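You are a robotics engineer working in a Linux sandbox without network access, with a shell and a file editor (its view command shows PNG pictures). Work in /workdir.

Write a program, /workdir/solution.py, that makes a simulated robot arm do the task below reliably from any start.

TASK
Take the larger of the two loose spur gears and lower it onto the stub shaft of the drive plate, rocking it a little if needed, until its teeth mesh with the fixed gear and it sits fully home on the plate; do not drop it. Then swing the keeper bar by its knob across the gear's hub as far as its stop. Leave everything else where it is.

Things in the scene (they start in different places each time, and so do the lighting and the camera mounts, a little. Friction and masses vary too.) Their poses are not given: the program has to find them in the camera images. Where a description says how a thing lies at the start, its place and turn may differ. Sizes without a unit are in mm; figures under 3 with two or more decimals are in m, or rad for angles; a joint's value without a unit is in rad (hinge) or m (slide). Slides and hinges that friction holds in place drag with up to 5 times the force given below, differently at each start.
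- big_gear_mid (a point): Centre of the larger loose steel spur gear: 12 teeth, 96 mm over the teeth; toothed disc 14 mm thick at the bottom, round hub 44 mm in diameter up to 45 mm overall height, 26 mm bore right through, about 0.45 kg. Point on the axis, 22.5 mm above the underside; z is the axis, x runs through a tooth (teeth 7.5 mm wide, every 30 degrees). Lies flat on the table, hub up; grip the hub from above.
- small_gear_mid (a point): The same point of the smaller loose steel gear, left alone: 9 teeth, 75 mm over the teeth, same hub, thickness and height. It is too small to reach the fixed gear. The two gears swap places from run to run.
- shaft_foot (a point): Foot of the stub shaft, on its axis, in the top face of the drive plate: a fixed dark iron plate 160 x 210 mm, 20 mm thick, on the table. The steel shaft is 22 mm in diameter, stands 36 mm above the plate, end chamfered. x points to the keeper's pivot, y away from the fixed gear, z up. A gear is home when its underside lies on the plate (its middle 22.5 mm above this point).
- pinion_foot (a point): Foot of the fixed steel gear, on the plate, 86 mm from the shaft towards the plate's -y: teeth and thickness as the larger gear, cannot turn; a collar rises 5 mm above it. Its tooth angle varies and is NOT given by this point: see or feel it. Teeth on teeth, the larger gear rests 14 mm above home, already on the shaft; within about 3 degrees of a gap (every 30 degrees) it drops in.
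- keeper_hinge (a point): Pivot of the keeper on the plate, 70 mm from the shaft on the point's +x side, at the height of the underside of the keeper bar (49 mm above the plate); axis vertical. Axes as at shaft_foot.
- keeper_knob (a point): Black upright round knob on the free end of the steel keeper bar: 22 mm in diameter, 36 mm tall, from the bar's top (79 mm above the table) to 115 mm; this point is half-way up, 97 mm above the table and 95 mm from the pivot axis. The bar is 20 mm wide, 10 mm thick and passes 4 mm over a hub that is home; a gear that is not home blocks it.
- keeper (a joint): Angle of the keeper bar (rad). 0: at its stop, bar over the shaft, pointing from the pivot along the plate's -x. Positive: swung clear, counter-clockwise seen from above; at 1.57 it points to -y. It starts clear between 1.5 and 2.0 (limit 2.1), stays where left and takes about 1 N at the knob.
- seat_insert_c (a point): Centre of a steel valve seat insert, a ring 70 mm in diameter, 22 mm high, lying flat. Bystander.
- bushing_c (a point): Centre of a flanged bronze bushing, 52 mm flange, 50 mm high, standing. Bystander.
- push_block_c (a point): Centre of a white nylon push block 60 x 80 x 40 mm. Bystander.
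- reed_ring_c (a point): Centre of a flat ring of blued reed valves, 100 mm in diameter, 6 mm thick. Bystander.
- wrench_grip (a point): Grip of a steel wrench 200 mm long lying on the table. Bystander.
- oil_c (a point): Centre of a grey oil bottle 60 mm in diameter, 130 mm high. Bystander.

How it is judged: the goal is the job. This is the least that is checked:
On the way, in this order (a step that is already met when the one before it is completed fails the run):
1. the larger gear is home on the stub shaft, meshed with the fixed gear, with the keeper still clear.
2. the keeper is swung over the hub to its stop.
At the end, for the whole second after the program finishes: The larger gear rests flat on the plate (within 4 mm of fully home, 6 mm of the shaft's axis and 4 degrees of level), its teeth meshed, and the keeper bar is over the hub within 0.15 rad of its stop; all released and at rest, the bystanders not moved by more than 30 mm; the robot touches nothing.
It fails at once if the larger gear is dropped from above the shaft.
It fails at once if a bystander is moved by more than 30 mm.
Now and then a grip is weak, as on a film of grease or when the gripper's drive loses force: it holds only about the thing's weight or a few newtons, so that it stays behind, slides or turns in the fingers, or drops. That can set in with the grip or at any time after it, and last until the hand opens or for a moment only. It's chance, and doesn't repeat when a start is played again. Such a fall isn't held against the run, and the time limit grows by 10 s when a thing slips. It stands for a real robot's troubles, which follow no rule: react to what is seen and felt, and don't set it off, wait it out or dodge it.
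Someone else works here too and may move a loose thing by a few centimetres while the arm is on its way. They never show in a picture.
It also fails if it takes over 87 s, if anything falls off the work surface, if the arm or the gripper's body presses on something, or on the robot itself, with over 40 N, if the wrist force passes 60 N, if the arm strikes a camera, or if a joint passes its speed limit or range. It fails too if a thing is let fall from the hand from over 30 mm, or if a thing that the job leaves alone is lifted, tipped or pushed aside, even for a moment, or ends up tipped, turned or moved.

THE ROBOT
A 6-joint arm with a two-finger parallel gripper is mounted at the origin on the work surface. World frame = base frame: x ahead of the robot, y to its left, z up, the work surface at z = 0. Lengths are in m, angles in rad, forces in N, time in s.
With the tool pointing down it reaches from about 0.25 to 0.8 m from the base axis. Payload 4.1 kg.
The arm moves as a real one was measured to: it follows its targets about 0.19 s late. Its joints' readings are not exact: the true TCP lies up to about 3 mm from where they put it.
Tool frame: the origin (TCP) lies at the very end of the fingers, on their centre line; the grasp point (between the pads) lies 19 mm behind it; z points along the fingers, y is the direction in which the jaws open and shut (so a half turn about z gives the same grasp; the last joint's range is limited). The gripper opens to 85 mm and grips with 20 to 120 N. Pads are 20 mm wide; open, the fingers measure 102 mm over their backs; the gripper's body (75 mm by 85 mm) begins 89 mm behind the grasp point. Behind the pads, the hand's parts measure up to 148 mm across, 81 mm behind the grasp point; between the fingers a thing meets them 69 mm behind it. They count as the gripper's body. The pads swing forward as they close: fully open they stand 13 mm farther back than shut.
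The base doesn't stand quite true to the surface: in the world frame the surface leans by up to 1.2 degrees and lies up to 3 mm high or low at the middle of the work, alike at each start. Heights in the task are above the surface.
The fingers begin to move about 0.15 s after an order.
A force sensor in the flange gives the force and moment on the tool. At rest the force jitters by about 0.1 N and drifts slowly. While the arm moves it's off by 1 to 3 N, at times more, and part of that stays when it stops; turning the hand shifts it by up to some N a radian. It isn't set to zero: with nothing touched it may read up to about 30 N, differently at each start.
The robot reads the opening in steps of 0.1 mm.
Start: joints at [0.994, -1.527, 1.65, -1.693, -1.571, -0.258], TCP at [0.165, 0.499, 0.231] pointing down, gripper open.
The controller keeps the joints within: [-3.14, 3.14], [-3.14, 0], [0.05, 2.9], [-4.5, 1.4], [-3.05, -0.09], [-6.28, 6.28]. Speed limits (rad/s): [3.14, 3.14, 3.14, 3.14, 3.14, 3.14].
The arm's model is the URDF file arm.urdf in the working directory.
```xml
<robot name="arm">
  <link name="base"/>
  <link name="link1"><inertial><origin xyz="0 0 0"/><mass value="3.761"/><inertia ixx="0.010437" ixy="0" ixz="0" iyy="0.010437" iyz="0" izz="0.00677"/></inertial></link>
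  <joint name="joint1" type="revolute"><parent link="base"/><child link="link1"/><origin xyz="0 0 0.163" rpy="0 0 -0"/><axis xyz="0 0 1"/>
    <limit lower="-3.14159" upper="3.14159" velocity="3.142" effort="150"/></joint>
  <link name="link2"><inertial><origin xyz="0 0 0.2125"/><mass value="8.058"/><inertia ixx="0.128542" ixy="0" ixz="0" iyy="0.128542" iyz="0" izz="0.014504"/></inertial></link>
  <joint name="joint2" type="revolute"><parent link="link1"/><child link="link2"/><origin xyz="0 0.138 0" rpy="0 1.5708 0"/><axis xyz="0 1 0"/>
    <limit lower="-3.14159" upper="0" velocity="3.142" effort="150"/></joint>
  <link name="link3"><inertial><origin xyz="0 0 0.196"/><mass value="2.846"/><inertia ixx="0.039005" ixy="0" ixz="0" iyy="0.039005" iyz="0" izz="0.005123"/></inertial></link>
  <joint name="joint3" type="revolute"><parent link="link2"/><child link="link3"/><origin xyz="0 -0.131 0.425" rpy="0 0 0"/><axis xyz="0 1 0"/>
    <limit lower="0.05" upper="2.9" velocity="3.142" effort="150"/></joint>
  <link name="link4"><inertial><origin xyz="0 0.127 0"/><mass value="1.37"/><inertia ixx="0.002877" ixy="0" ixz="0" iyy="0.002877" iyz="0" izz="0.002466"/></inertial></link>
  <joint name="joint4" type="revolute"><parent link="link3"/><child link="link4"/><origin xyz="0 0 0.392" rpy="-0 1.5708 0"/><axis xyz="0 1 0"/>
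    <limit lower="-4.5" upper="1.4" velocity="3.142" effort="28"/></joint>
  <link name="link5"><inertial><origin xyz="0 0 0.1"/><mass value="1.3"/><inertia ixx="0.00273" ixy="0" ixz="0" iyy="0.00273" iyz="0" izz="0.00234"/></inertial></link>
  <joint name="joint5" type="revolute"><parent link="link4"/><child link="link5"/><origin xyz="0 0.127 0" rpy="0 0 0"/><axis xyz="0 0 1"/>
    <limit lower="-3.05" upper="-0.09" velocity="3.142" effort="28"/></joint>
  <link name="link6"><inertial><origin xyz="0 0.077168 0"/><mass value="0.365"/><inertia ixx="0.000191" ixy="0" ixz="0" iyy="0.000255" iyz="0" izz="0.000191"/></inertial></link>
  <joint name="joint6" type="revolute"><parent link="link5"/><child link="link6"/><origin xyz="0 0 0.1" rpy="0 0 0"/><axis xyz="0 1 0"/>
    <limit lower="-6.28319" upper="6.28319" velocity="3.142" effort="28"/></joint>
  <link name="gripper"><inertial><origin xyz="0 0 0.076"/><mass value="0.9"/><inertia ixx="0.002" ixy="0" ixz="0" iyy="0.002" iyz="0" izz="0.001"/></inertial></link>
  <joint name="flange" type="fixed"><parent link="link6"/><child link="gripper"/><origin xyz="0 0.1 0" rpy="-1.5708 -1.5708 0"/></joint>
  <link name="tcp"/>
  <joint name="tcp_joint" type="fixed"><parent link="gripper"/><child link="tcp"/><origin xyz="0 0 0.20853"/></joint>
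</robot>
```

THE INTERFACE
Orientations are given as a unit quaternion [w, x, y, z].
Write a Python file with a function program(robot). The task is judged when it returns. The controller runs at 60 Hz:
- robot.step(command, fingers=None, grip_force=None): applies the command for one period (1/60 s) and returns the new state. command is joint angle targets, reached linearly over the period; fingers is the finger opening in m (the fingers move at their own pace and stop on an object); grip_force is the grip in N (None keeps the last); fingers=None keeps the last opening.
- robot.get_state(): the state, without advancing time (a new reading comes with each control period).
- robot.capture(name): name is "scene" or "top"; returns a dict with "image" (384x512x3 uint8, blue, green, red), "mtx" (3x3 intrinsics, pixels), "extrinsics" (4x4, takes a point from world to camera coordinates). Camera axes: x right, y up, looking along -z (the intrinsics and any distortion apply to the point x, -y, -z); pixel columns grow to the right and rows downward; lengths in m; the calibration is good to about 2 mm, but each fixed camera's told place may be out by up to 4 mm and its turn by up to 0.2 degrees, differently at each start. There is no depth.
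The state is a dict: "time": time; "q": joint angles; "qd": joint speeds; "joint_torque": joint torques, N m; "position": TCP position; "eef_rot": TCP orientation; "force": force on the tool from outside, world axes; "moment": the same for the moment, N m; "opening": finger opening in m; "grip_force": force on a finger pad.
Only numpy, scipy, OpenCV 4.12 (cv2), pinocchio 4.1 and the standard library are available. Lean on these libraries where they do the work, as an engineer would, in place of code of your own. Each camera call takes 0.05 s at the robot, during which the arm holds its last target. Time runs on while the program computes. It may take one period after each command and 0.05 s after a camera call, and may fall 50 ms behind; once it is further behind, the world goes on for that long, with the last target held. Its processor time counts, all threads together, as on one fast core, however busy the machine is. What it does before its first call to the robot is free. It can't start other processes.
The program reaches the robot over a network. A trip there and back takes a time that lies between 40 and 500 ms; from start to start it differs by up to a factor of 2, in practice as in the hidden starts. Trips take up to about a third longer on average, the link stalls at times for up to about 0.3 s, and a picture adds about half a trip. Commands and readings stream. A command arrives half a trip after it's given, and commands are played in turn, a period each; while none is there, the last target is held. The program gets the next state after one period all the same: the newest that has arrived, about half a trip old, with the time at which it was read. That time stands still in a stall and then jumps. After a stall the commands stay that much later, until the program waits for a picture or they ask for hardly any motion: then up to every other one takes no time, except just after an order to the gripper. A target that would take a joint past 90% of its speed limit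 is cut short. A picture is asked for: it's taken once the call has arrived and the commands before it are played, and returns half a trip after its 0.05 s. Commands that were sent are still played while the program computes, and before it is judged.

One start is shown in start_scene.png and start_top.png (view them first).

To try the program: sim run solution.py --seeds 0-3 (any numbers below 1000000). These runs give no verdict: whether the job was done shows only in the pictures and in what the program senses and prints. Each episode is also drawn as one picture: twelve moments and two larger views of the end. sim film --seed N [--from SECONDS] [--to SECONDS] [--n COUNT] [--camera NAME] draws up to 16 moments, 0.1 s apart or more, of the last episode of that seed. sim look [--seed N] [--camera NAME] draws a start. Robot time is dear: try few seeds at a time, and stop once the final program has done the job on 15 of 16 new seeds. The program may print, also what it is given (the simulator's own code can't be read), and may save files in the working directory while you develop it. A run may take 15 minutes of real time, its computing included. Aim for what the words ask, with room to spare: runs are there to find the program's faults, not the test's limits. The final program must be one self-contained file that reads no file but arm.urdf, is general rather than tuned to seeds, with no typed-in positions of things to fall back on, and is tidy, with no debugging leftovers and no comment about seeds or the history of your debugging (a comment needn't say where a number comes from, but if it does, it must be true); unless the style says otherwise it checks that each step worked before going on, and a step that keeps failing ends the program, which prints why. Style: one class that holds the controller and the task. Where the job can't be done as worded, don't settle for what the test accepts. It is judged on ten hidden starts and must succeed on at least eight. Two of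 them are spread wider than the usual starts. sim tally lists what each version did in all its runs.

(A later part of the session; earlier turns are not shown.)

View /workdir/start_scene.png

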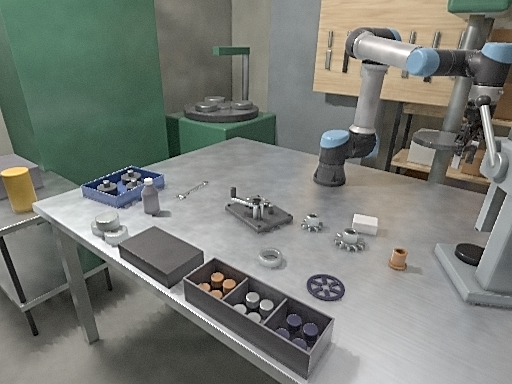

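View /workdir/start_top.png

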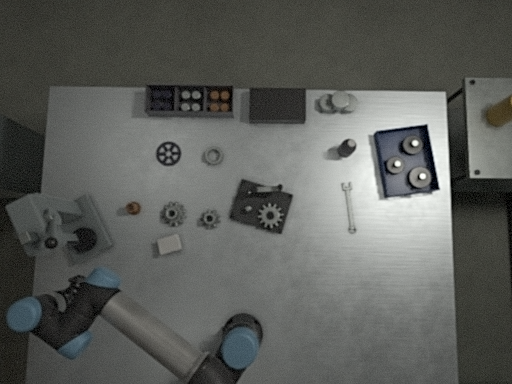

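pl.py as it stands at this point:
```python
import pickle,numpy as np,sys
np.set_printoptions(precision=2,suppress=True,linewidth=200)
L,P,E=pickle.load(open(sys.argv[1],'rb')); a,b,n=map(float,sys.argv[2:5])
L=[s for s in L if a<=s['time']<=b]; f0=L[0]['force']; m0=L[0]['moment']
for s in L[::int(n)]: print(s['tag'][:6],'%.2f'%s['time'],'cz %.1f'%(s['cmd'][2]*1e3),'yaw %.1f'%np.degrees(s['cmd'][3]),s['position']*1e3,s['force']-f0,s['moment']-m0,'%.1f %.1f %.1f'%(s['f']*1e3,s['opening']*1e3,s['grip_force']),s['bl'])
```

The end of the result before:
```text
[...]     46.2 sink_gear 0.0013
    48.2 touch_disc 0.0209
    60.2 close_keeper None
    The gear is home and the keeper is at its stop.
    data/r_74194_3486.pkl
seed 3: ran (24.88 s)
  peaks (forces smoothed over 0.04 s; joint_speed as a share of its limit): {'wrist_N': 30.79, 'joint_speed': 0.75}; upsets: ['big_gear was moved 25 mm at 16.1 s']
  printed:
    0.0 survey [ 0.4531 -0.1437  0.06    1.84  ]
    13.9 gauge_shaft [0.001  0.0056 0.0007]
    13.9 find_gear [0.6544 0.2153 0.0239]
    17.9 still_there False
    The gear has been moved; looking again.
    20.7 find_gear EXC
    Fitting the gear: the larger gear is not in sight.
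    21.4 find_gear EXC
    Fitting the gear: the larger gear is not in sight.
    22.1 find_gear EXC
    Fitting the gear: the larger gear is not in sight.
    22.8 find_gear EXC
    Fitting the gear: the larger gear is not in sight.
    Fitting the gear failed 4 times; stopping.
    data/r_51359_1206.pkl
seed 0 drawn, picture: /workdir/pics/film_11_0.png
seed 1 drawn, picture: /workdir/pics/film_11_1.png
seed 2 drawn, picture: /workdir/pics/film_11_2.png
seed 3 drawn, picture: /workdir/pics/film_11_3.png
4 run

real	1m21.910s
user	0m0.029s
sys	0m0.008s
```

```bash
cd /workdir; python3 pl.py data/r_74194_3486.pkl 38 60.2 12; cat > vv.py <<'E'
import pickle,glob,time,numpy as np, cv2, solution as S
np.set_printoptions(precision=3,suppress=True,linewidth=200)
class R:
    def __init__(s,st): s.st=st
    def get_state(s): return s.st
def load(f):
    L,P,E=pickle.load(open(f,'rb')); g=S.GearFitter(R(L[0])); g.find_plate(P[0][2]); return g,P,E
def show(g,v,c,z,h=.075,n=400):
    a=np.linspace(-h,h,n); return cv2.normalize(np.exp(cv2.remap(v['image'],g.project(v,S.grid(c[0]+a,c[1]-a),z).astype('f4'),None,cv2.INTER_CUBIC)),None,0,255,cv2.NORM_MINMAX).astype('u1')
E
python3 - <<'E'
from vv import *
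g,P,E=load('data/r_51359_1206.pkl'); T=[p[2] for p in P if p[0]=='top']
a=[show(g,v,(.654,.215),.014) for v in T[1:3]]
for f in ['data/r_62720_2130.pkl','data/r_41440_2014.pkl']:
    h,Q,_=load(f); a.append(show(h,Q[-1][2],h.plate,.04)); print([h.teeth_round(q[2],h.plate[:2],.041) for q in Q if q[0]=='top'])
cv2.imwrite('t.png',np.hstack(a))
o=g.teeth_round
def tr(v,c,z):
    r=o(v,c,z); print(c,r[0],np.linalg.norm(g.harmonics(v,c,z,np.linspace(.033,.049,9)),axis=0)[7:18]); return r
g.teeth_round=tr
for v in T[1:3]:
    try: g.find_gear(v)
    except RuntimeError: pass
    print()
E
```

View /workdir/t.png

View /workdir/pics/film_11_2.png

```text
sink_g 38.02 cz 98.6 yaw 63.8 [ 409.44 -231.63   98.32] [0. 0. 0.] [0. 0. 0.] 32.0 41.8 21.1 0
sink_g 38.22 cz 97.4 yaw 63.8 [ 409.45 -231.63   98.33] [-0.18 -0.25 -0.07] [-0.03 -0.02  0.  ] 32.0 41.8 21.1 0
sink_g 38.42 cz 92.4 yaw 63.8 [ 409.48 -231.67   96.89] [-0.09 -0.4   0.1 ] [-0.01 -0.    0.01] 32.0 41.8 21.2 0
sink_g 38.62 cz 87.4 yaw 63.8 [ 409.46 -231.65   92.54] [ 0.07 -0.44  0.23] [-0. -0.  0.] 32.0 41.8 21.2 0
sink_g 38.82 cz 82.4 yaw 63.8 [ 409.46 -231.64   87.62] [-0.34 -0.04  0.06] [-0.02 -0.02  0.  ] 32.0 41.8 21.2 0
sink_g 39.02 cz 77.4 yaw 63.8 [ 409.45 -231.64   82.63] [-0.2  -0.48  0.34] [-0.01 -0.01  0.01] 32.0 41.8 21.2 0
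sink_g 39.22 cz 72.4 yaw 63.8 [ 409.45 -231.63   77.63] [-0.37 -0.49  0.22] [-0.   -0.01  0.01] 32.0 41.8 21.2 0
sink_g 39.41 cz 71.3 yaw 63.8 [ 409.41 -231.61   73.01] [-0.21 -0.68  0.11] [-0.  0.  0.] 32.0 41.8 21.2 0
sink_g 39.62 cz 70.2 yaw 63.8 [ 409.43 -231.63   71.26] [-0.15 -0.8   0.12] [-0.01 -0.01 -0.01] 32.0 41.8 21.2 0
sink_g 39.82 cz 68.2 yaw 63.8 [ 409.45 -231.63   69.97] [-0.19 -0.3   0.28] [-0.   -0.01 -0.01] 32.0 41.8 21.2 0
sink_g 40.02 cz 66.2 yaw 63.8 [ 409.44 -231.63   68.07] [-0.51 -0.49  0.5 ] [-0.01 -0.01  0.  ] 32.0 41.8 21.2 0
sink_g 40.22 cz 64.2 yaw 63.8 [ 409.43 -231.62   66.08] [-0.25 -0.73  0.26] [ 0.01 -0.02  0.  ] 32.0 41.8 21.2 0
sink_g 40.38 cz 62.2 yaw 63.8 [ 409.44 -231.64   64.43] [-0.04 -0.47  0.12] [-0.01 -0.01 -0.01] 32.0 41.8 21.2 1
sink_g 40.62 cz 60.7 yaw 63.8 [ 409.44 -231.62   62.37] [-0.22 -0.4   0.35] [-0.01 -0.03  0.01] 32.0 41.8 21.2 0
sink_g 40.81 cz 58.7 yaw 63.8 [ 409.44 -231.64   60.71] [-0.39 -0.24  0.16] [-0.   -0.01 -0.  ] 32.0 41.8 21.2 0
sink_g 41.02 cz 56.7 yaw 63.8 [ 409.44 -231.63   58.68] [-0.01 -0.27  0.4 ] [-0.01 -0.01 -0.  ] 32.0 41.8 21.2 0
sink_g 41.21 cz 54.7 yaw 63.8 [ 409.44 -231.62   56.76] [-0.29 -0.77  0.43] [-0.01 -0.03  0.01] 32.0 41.8 21.2 0
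sink_g 41.42 cz 52.7 yaw 63.8 [ 409.44 -231.63   54.68] [-0.38 -0.6   0.11] [-0.01 -0.01  0.01] 32.0 41.8 21.2 0
sink_g 41.62 cz 50.7 yaw 63.8 [ 409.43 -231.62   52.68] [ 0.01 -0.53  0.02] [-0.01 -0.02 -0.01] 32.0 41.8 21.2 0
sink_g 41.82 cz 49.3 yaw 63.8 [ 409.45 -231.62   50.69] [-0.38 -0.55 -0.17] [-0.01 -0.03  0.02] 32.0 41.8 21.2 0
sink_g 42.02 cz 48.9 yaw 63.8 [ 409.41 -231.62   49.31] [-0.48 -0.29  0.18] [-0.02 -0.01 -0.01] 32.0 41.8 21.2 0
sink_g 42.22 cz 48.1 yaw 63.8 [ 409.43 -231.62   48.67] [-0.22 -0.42  0.36] [ 0.01 -0.02  0.  ] 32.0 41.8 21.2 0
sink_g 42.42 cz 47.3 yaw 63.8 [ 409.42 -231.63   47.89] [-0.19 -0.63  0.37] [-0.    0.01  0.  ] 32.0 41.8 21.2 0
sink_g 42.62 cz 46.5 yaw 63.8 [ 409.44 -231.63   47.1 ] [-0.34 -0.62  0.4 ] [ 0.   -0.02 -0.01] 32.0 41.8 21.2 0
sink_g 42.82 cz 45.7 yaw 63.8 [ 409.44 -231.64   46.3 ] [-0.19 -0.41  0.54] [ 0.02 -0.03  0.01] 32.0 41.8 21.2 0
sink_g 43.02 cz 44.9 yaw 63.8 [ 409.44 -231.62   45.51] [-0.29 -0.77  0.1 ] [-0.   -0.02 -0.  ] 32.0 41.8 21.2 0
sink_g 43.22 cz 44.1 yaw 63.8 [ 409.44 -231.63   44.71] [-0.13 -0.5   0.24] [-0.02 -0.02  0.01] 32.0 41.8 21.2 0
sink_g 43.42 cz 43.3 yaw 63.8 [ 409.42 -231.62   43.89] [-0.09 -0.35  0.27] [-0.01 -0.01  0.01] 32.0 41.8 21.2 0
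sink_g 43.62 cz 42.5 yaw 63.8 [ 409.44 -231.62   43.11] [-0.15 -0.48  0.57] [ 0.   -0.02  0.01] 32.0 41.8 21.2 0
sink_g 43.80 cz 41.7 yaw 63.8 [ 409.44 -231.62   42.37] [-0.07 -0.31  0.39] [-0.01 -0.01  0.01] 32.0 41.8 21.2 0
sink_g 44.02 cz 41.6 yaw 63.8 [ 409.43 -231.62   41.63] [ 0.01 -0.69  0.32] [ 0.   -0.02 -0.01] 32.0 41.8 21.2 8
sink_g 44.22 cz 41.3 yaw 63.8 [ 409.44 -231.62   41.4 ] [-0.26 -0.59  0.21] [-0.01 -0.02  0.  ] 32.0 41.8 21.2 0
sink_g 44.41 cz 40.5 yaw 63.8 [ 409.44 -231.64   41.1 ] [-0.33 -0.52  0.32] [-0.01 -0.01 -0.  ] 32.0 41.8 21.2 0
sink_g 44.62 cz 39.7 yaw 63.8 [ 409.44 -231.64   40.37] [-0.19 -0.48  0.44] [ 0.   -0.01  0.  ] 32.0 41.8 21.2 0
sink_g 44.82 cz 38.9 yaw 63.8 [ 409.43 -231.62   39.57] [-0.42 -0.45  0.42] [ 0.01 -0.02 -0.  ] 32.0 41.8 21.2 0
sink_g 45.02 cz 38.1 yaw 63.8 [ 409.44 -231.62   38.78] [-0.66 -0.42  0.36] [-0.01 -0.03  0.  ] 32.0 41.8 21.2 0
sink_g 45.22 cz 37.3 yaw 63.8 [ 409.44 -231.63   37.97] [-0.42 -0.37  0.29] [-0.01 -0.03 -0.01] 32.0 41.8 21.2 0
sink_g 45.41 cz 36.5 yaw 63.8 [ 409.43 -231.62   37.21] [-0.48 -0.12  0.25] [-0.01 -0.02 -0.  ] 32.0 41.8 21.2 0
sink_g 45.62 cz 36.1 yaw 63.8 [ 409.44 -231.61   36.39] [-0.07 -0.67  0.18] [-0.    0.01 -0.01] 32.0 41.8 21.2 2
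sink_g 45.82 cz 35.4 yaw 63.8 [ 409.43 -231.61   35.91] [-0.06 -0.4   0.36] [ 0.   -0.01 -0.02] 32.0 41.8 21.2 0
sink_g 46.01 cz 34.6 yaw 63.8 [ 409.45 -231.64   35.36] [-0.24 -0.39  1.58] [0.   0.05 0.01] 32.0 41.8 21.3 0
 46.22 cz 36.0 yaw 63.8 [ 409.7  -231.91   34.95] [-1.32  1.1   9.36] [ 0.17  0.3  -0.03] 54.0 41.8 21.9 0
 46.42 cz 36.0 yaw 63.8 [ 409.67 -231.89   35.19] [-0.09 -0.72  1.96] [-0.17 -0.13 -0.  ] 54.0 41.8 21.3 0
touch_ 46.61 cz 36.0 yaw 63.8 [ 409.66 -231.87   35.88] [-0.23 -0.51  4.23] [-0.02  0.   -0.  ] 54.0 53.9 0.0 0
touch_ 46.82 cz 35.3 yaw 63.8 [ 409.65 -231.84   35.97] [-0.14 -0.36  4.19] [0. 0. 0.] 54.0 53.9 0.0 0
touch_ 47.01 cz 34.5 yaw 63.8 [ 409.65 -231.84   35.54] [ 0.06 -0.4   4.3 ] [-0.    0.01  0.  ] 54.0 53.9 0.0 0
touch_ 47.22 cz 33.7 yaw 63.8 [ 409.65 -231.85   34.75] [-0.34 -0.56  4.19] [-0.01  0.   -0.  ] 54.0 53.9 0.0 0
touch_ 47.42 cz 32.9 yaw 63.8 [ 409.64 -231.85   33.96] [-0.03 -0.61  4.38] [ 0.01  0.01 -0.01] 54.0 53.9 0.0 0
touch_ 47.62 cz 32.1 yaw 63.8 [ 409.64 -231.84   33.15] [-0.29 -0.73  4.38] [-0.    0.01  0.  ] 54.0 53.9 0.0 0
touch_ 47.82 cz 31.3 yaw 63.8 [ 409.64 -231.84   32.35] [-0.6  -0.75  4.71] [-0.    0.01  0.  ] 54.0 53.9 0.0 0
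touch_ 48.02 cz 30.5 yaw 63.8 [ 409.64 -231.85   31.56] [-0.03 -0.6   4.63] [-0.   -0.    0.01] 54.0 53.9 0.0 0
touch_ 48.22 cz 29.7 yaw 63.8 [ 409.68 -231.87   30.81] [-1.5   0.61  9.09] [0.42 0.35 0.06] 54.0 54.1 2.3 0
close_ 48.42 cz 42.7 yaw 63.8 [ 409.75 -231.93   31.01] [ 0.25 -0.35  4.16] [ 0.    0.02 -0.01] 54.0 53.9 0.0 0
close_ 48.62 cz 90.9 yaw 63.8 [ 409.49 -231.71   42.  ] [-0.28 -0.02  2.16] [-0.02  0.02  0.  ] 54.0 53.9 0.0 0
close_ 48.82 cz 139.1 yaw 63.8 [ 410.09 -232.32   82.42] [-0.23 -0.49  3.03] [-0.03 -0.   -0.01] 54.0 53.9 0.0 0
close_ 49.02 cz 150.0 yaw 63.8 [ 410.36 -232.58  128.45] [ 0.   -0.25  5.57] [-0.    0.03  0.  ] 48.0 53.9 0.0 0
close_ 49.22 cz 150.0 yaw 61.1 [ 409.98 -232.23  146.82] [-0.6  -0.15  4.58] [ 0.01  0.02 -0.  ] 48.0 51.6 0.0 0
close_ 49.41 cz 150.0 yaw 49.3 [ 411.71 -236.11  149.57] [-0.11 -0.05  4.03] [ 0.06  0.07 -0.  ] 48.0 48.0 0.0 0
close_ 49.62 cz 150.0 yaw 29.7 [ 419.62 -252.83  150.14] [0.1  0.15 4.28] [ 0.1   0.09 -0.01] 48.0 48.0 0.0 0
close_ 49.82 cz 150.0 yaw 9.1 [ 432.54 -280.21  150.29] [ 0.4  -0.75  4.56] [ 0.18  0.13 -0.01] 48.0 48.0 0.0 0
close_ 50.02 cz 150.0 yaw -5.1 [ 446.42 -309.89  150.25] [ 0.52 -2.55  4.15] [ 0.21  0.14 -0.05] 48.0 48.0 0.0 0
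close_ 50.22 cz 150.0 yaw -9.7 [ 456.45 -331.52  150.05] [ 1.18 -3.32  4.48] [ 0.28  0.15 -0.06] 48.0 48.0 0.0 0
close_ 50.42 cz 143.6 yaw -9.8 [ 460.52 -340.34  149.96] [ 0.19 -2.47  4.4 ] [ 0.35  0.13 -0.07] 48.0 48.0 0.0 0
close_ 50.61 cz 120.6 yaw -9.8 [ 461.41 -342.07  143.02] [ 0.57 -3.13  5.34] [ 0.37  0.15 -0.07] 48.0 48.0 0.0 0
close_ 50.82 cz 119.5 yaw -9.8 [ 461.33 -342.06  124.64] [ 0.2  -2.8   3.64] [ 0.39  0.16 -0.09] 48.0 48.0 0.0 0
close_ 51.02 cz 119.5 yaw -9.8 [ 461.37 -342.11  120.16] [ 0.26 -2.61  4.56] [ 0.38  0.14 -0.07] 48.0 48.0 0.0 0
close_ 51.22 cz 119.5 yaw -9.8 [ 461.4  -342.13  119.59] [ 0.35 -2.34  4.59] [ 0.38  0.14 -0.05] 48.0 48.0 0.0 0
close_ 51.42 cz 111.5 yaw -9.8 [ 461.44 -342.21  118.46] [ 0.62 -3.1   5.06] [ 0.39  0.16 -0.07] 48.0 48.0 0.0 0
close_ 51.62 cz 103.5 yaw -9.8 [ 461.42 -342.17  112.14] [ 0.26 -2.74  5.06] [ 0.4   0.16 -0.06] 48.0 48.0 0.0 0
close_ 51.82 cz 95.5 yaw -9.8 [ 461.42 -342.16  104.35] [ 0.37 -2.06  4.55] [ 0.4   0.15 -0.07] 48.0 48.0 0.0 0
close_ 52.02 cz 89.2 yaw -9.8 [ 461.41 -342.16   96.38] [ 0.82 -2.64  4.94] [ 0.38  0.14 -0.07] 48.0 48.0 0.0 0
close_ 52.22 cz 89.2 yaw -9.8 [ 461.35 -342.12   90.48] [ 0.57 -2.41  4.53] [ 0.37  0.15 -0.07] 48.0 48.0 0.0 0
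close_ 52.42 cz 89.2 yaw -9.8 [ 461.4  -342.14   89.38] [ 0.46 -2.65  4.64] [ 0.38  0.15 -0.07] 10.0 48.0 0.0 0
close_ 52.62 cz 89.2 yaw -9.8 [ 461.39 -342.14   89.23] [ 0.77 -2.72  4.59] [ 0.39  0.16 -0.07] 10.0 30.9 0.0 0
close_ 52.81 cz 89.2 yaw -9.8 [ 461.36 -342.19   89.4 ] [-1.55 -1.97  7.54] [ 0.66  0.6  -0.01] 10.0 20.5 22.4 0
close_ 53.01 cz 89.2 yaw -9.9 [ 461.36 -342.19   89.39] [-1.62 -1.96  7.61] [ 0.67  0.61 -0.03] 10.0 20.5 22.4 0
close_ 53.21 cz 89.2 yaw -11.0 [ 461.26 -342.17   89.4 ] [ 1.01 -2.68  5.98] [ 0.4  -0.17  0.04] 10.0 20.5 22.2 0
close_ 53.42 cz 89.2 yaw -14.0 [ 459.6  -341.86   89.39] [ 2.46 -3.04  5.04] [ 0.21 -0.38  0.07] 10.0 20.5 22.1 0
close_ 53.62 cz 89.2 yaw -19.3 [ 454.97 -340.82   89.31] [ 1.69 -3.53  3.37] [ 0.04 -0.39  0.05] 10.0 20.5 22.0 0
close_ 53.82 cz 89.2 yaw -26.8 [ 446.91 -338.49   89.24] [ 2.16 -5.25  2.36] [-0.31 -0.32  0.05] 10.0 20.5 21.8 0
close_ 54.02 cz 89.2 yaw -36.2 [ 435.75 -333.91   89.14] [ 0.84 -7.73  0.24] [-0.7  -0.12  0.03] 10.0 20.5 21.7 0
close_ 54.22 cz 89.2 yaw -46.9 [ 422.62 -326.17   89.03] [-0.72 -8.97 -2.71] [-1.03  0.2   0.01] 10.0 20.5 21.5 0
close_ 54.42 cz 89.2 yaw -58.1 [ 409.31 -314.85   88.89] [ -1.73 -10.35  -4.27] [-1.17  0.63  0.  ] 10.0 20.5 21.3 0
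close_ 54.61 cz 89.2 yaw -69.1 [ 398.19 -300.99   88.75] [-3.7  -9.55 -5.55] [-1.02  0.89 -0.02] 10.0 20.5 21.1 0
close_ 54.82 cz 89.2 yaw -79.1 [ 389.29 -284.18   88.62] [-5.39 -8.78 -6.43] [-0.71  1.01 -0.04] 10.0 20.5 21.0 0
close_ 55.02 cz 89.2 yaw -87.5 [ 384.36 -268.22   88.53] [-5.1  -8.31 -7.17] [-0.42  0.83 -0.05] 10.0 20.5 20.9 0
close_ 55.22 cz 89.2 yaw -93.7 [ 382.43 -254.27   88.48] [-4.68 -7.99 -7.52] [-0.2   0.37 -0.08] 10.0 20.5 20.9 0
close_ 55.42 cz 89.2 yaw -97.6 [ 382.37 -243.67   88.5 ] [-2.93 -7.76 -8.38] [-0.14 -0.21 -0.1 ] 10.0 20.5 20.8 0
close_ 55.61 cz 89.2 yaw -99.4 [ 382.93 -236.99   88.51] [-1.43 -7.98 -9.01] [-0.17 -0.62 -0.09] 10.0 20.5 20.8 0
close_ 55.82 cz 89.2 yaw -99.8 [ 383.43 -233.34   88.49] [-0.8  -8.31 -8.61] [-0.22 -0.84 -0.09] 10.0 20.5 20.7 0
close_ 56.02 cz 89.2 yaw -99.8 [ 383.6  -232.31   88.49] [-0.92 -8.48 -8.95] [-0.24 -0.92 -0.09] 10.0 20.5 20.7 0
close_ 56.22 cz 89.2 yaw -99.8 [ 383.62 -232.16   88.49] [-0.8  -8.1  -8.87] [-0.22 -0.94 -0.08] 10.0 20.5 20.7 0
close_ 56.42 cz 89.2 yaw -99.8 [ 383.63 -232.13   88.49] [-0.76 -8.28 -9.09] [-0.24 -0.92 -0.08] 10.0 20.5 20.7 0
close_ 56.62 cz 89.2 yaw -99.8 [ 383.63 -232.14   88.5 ] [-0.89 -8.23 -9.  ] [-0.24 -0.93 -0.08] 10.0 20.5 20.7 0
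close_ 56.82 cz 89.2 yaw -99.8 [ 383.63 -232.13   88.5 ] [-0.91 -8.13 -9.14] [-0.22 -0.94 -0.09] 10.0 20.5 20.7 0
close_ 57.02 cz 89.2 yaw -100.0 [ 383.63 -232.13   88.5 ] [-0.75 -8.28 -8.92] [-0.22 -0.93 -0.08] 10.0 20.5 20.7 0
close_ 57.22 cz 89.2 yaw -100.6 [ 383.69 -231.81   88.5 ] [-0.92 -8.11 -9.31] [-0.23 -0.95 -0.08] 10.0 20.5 20.7 0
close_ 57.42 cz 89.2 yaw -101.3 [ 383.87 -230.83   88.5 ] [-0.83 -8.38 -9.08] [-0.23 -0.96 -0.08] 10.0 20.5 20.7 0
close_ 57.62 cz 89.2 yaw -102.0 [ 384.08 -229.73   88.5 ] [-0.81 -8.07 -9.23] [-0.23 -0.96 -0.08] 10.0 20.5 20.7 0
close_ 57.81 cz 89.2 yaw -102.7 [ 384.3  -228.66   88.5 ] [-0.84 -8.31 -9.04] [-0.24 -1.   -0.08] 10.0 20.5 20.7 0
close_ 58.01 cz 89.2 yaw -103.4 [ 384.54 -227.55   88.49] [-1.46 -8.51 -9.3 ] [-0.26 -1.   -0.09] 10.0 20.5 20.7 0
close_ 58.22 cz 89.2 yaw -104.1 [ 384.81 -226.4    88.5 ] [-0.74 -8.54 -9.61] [-0.25 -1.01 -0.07] 10.0 20.5 20.7 0
close_ 58.42 cz 89.2 yaw -104.8 [ 385.03 -225.46   88.51] [ -0.73 -11.79 -11.4 ] [-1.27 -1.01 -0.  ] 10.0 20.5 20.6 0
close_ 58.62 cz 89.2 yaw -104.0 [ 385.1  -225.16   88.56] [ -1.38 -20.25 -15.88] [-3.7  -0.85  0.21] 10.0 20.5 20.4 0
close_ 58.82 cz 89.2 yaw -103.6 [ 384.99 -225.55   88.52] [ -1.39 -10.84 -10.22] [-1.03 -0.86  0.03] 48.0 20.5 20.8 0
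close_ 59.02 cz 89.2 yaw -103.6 [ 385.31 -226.05   89.16] [-2.19 -3.91  4.11] [ 0.63 -0.3   0.01] 48.0 40.2 0.0 0
close_ 59.21 cz 96.5 yaw -103.6 [ 385.3  -226.15   89.24] [-2.21 -3.83  3.98] [ 0.63 -0.3  -0.  ] 48.0 48.0 0.0 0
close_ 59.41 cz 137.5 yaw -103.6 [ 385.15 -226.02   97.45] [-2.59 -4.65  2.51] [ 0.65 -0.3  -0.  ] 48.0 48.0 0.0 0
close_ 59.62 cz 168.5 yaw -103.6 [ 385.65 -226.56  133.43] [-2.24 -4.4   4.49] [ 0.65 -0.31  0.01] 48.0 48.0 0.0 0
close_ 59.82 cz 170.0 yaw -103.6 [ 385.68 -226.57  162.51] [-2.21 -4.09  4.25] [ 0.63 -0.29 -0.01] 48.0 48.0 0.0 0
close_ 60.02 cz 170.0 yaw -103.6 [ 385.37 -226.24  169.03] [-2.33 -3.73  3.96] [ 0.63 -0.3  -0.01] 48.0 48.0 0.0 0
[(np.float32(1.4594992), np.float32(-0.21341896)), (np.float32(2.1132903), np.float32(-0.1700918)), (np.float32(4.149679), np.float32(0.13023992)), (np.float32(4.1227407), np.float32(0.13054198)), (np.float32(4.0038357), np.float32(0.12821017))]
[(np.float32(1.2698344), np.float32(0.24933411)), (np.float32(1.2600476), np.float32(0.1416327)), (np.float32(6.5117307), np.float32(0.012771428)), (np.float32(6.7669377), np.float32(0.011775848)), (np.float32(6.596188), np.float32(0.011773904))]
[ 0.256 -0.257] 0.747636 [0.092 0.109 0.037 0.075 0.066 0.039 0.037 0.032 0.029 0.032 0.03 ]
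[ 0.559 -0.237] 0.737663 [0.075 0.096 0.029 0.081 0.037 0.036 0.018 0.032 0.025 0.029 0.028]
[ 0.412 -0.215] 1.0230069 [0.076 0.103 0.086 0.098 0.083 0.073 0.06  0.057 0.035 0.046 0.043]
[0.85  0.105] 1.3810703 [0.112 0.112 0.082 0.075 0.041 0.087 0.022 0.05  0.017 0.043 0.027]
[0.421 0.126] 0.5870856 [0.042 0.048 0.043 0.037 0.042 0.015 0.01  0.007 0.009 0.009 0.008]
[0.859 0.15 ] 0.42664126 [0.135 0.194 0.11  0.098 0.081 0.039 0.064 0.061 0.048 0.039 0.059]
[0.654 0.215] 2.5179462 [0.043 0.063 0.032 0.05  0.127 0.095 0.06  0.047 0.019 0.015 0.01 ]
[0.86  0.264] 0.6814767 [0.168 0.18  0.103 0.148 0.063 0.067 0.058 0.07  0.046 0.047 0.035]
[0.849 0.291] 0.7444017 [0.231 0.113 0.099 0.134 0.106 0.071 0.086 0.04  0.108 0.076 0.024]
[0.848 0.33 ] 1.3038515 [0.086 0.086 0.076 0.109 0.062 0.09  0.047 0.063 0.053 0.027 0.038]
[0.458 0.353] 0.9186939 [0.02  0.018 0.011 0.018 0.016 0.01  0.01  0.009 0.004 0.006 0.004]
[0.861 0.379] 1.2165282 [0.261 0.108 0.106 0.159 0.09  0.121 0.104 0.068 0.072 0.083 0.067]

[ 0.559 -0.237] 0.7853822 [0.059 0.105 0.03  0.073 0.045 0.035 0.021 0.024 0.022 0.016 0.019]
[ 0.439 -0.157] 1.3591202 [0.106 0.107 0.096 0.075 0.103 0.097 0.073 0.07  0.049 0.029 0.017]
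[0.85  0.105] 1.3564243 [0.113 0.109 0.083 0.082 0.042 0.089 0.024 0.055 0.023 0.042 0.027]
[0.421 0.125] 0.69014287 [0.042 0.061 0.026 0.025 0.036 0.016 0.011 0.015 0.007 0.008 0.013]
[0.859 0.15 ] 0.4462171 [0.122 0.193 0.1   0.105 0.083 0.042 0.066 0.067 0.054 0.047 0.054]
[0.643 0.238] 1.3857148 [0.077 0.031 0.095 0.158 0.066 0.105 0.078 0.044 0.069 0.058 0.02 ]
[0.86  0.264] 0.82116914 [0.168 0.175 0.096 0.151 0.062 0.08  0.053 0.065 0.04  0.056 0.04 ]
[0.848 0.291] 0.79207057 [0.229 0.11  0.102 0.133 0.107 0.076 0.091 0.037 0.115 0.082 0.028]
[0.848 0.33 ] 1.3320038 [0.081 0.086 0.076 0.114 0.059 0.092 0.046 0.063 0.052 0.024 0.034]
[0.458 0.353] 0.93661845 [0.02  0.016 0.013 0.018 0.016 0.01  0.01  0.008 0.004 0.005 0.004]
[0.861 0.379] 1.2033523 [0.271 0.114 0.108 0.164 0.09  0.123 0.112 0.073 0.07  0.086 0.064]
```

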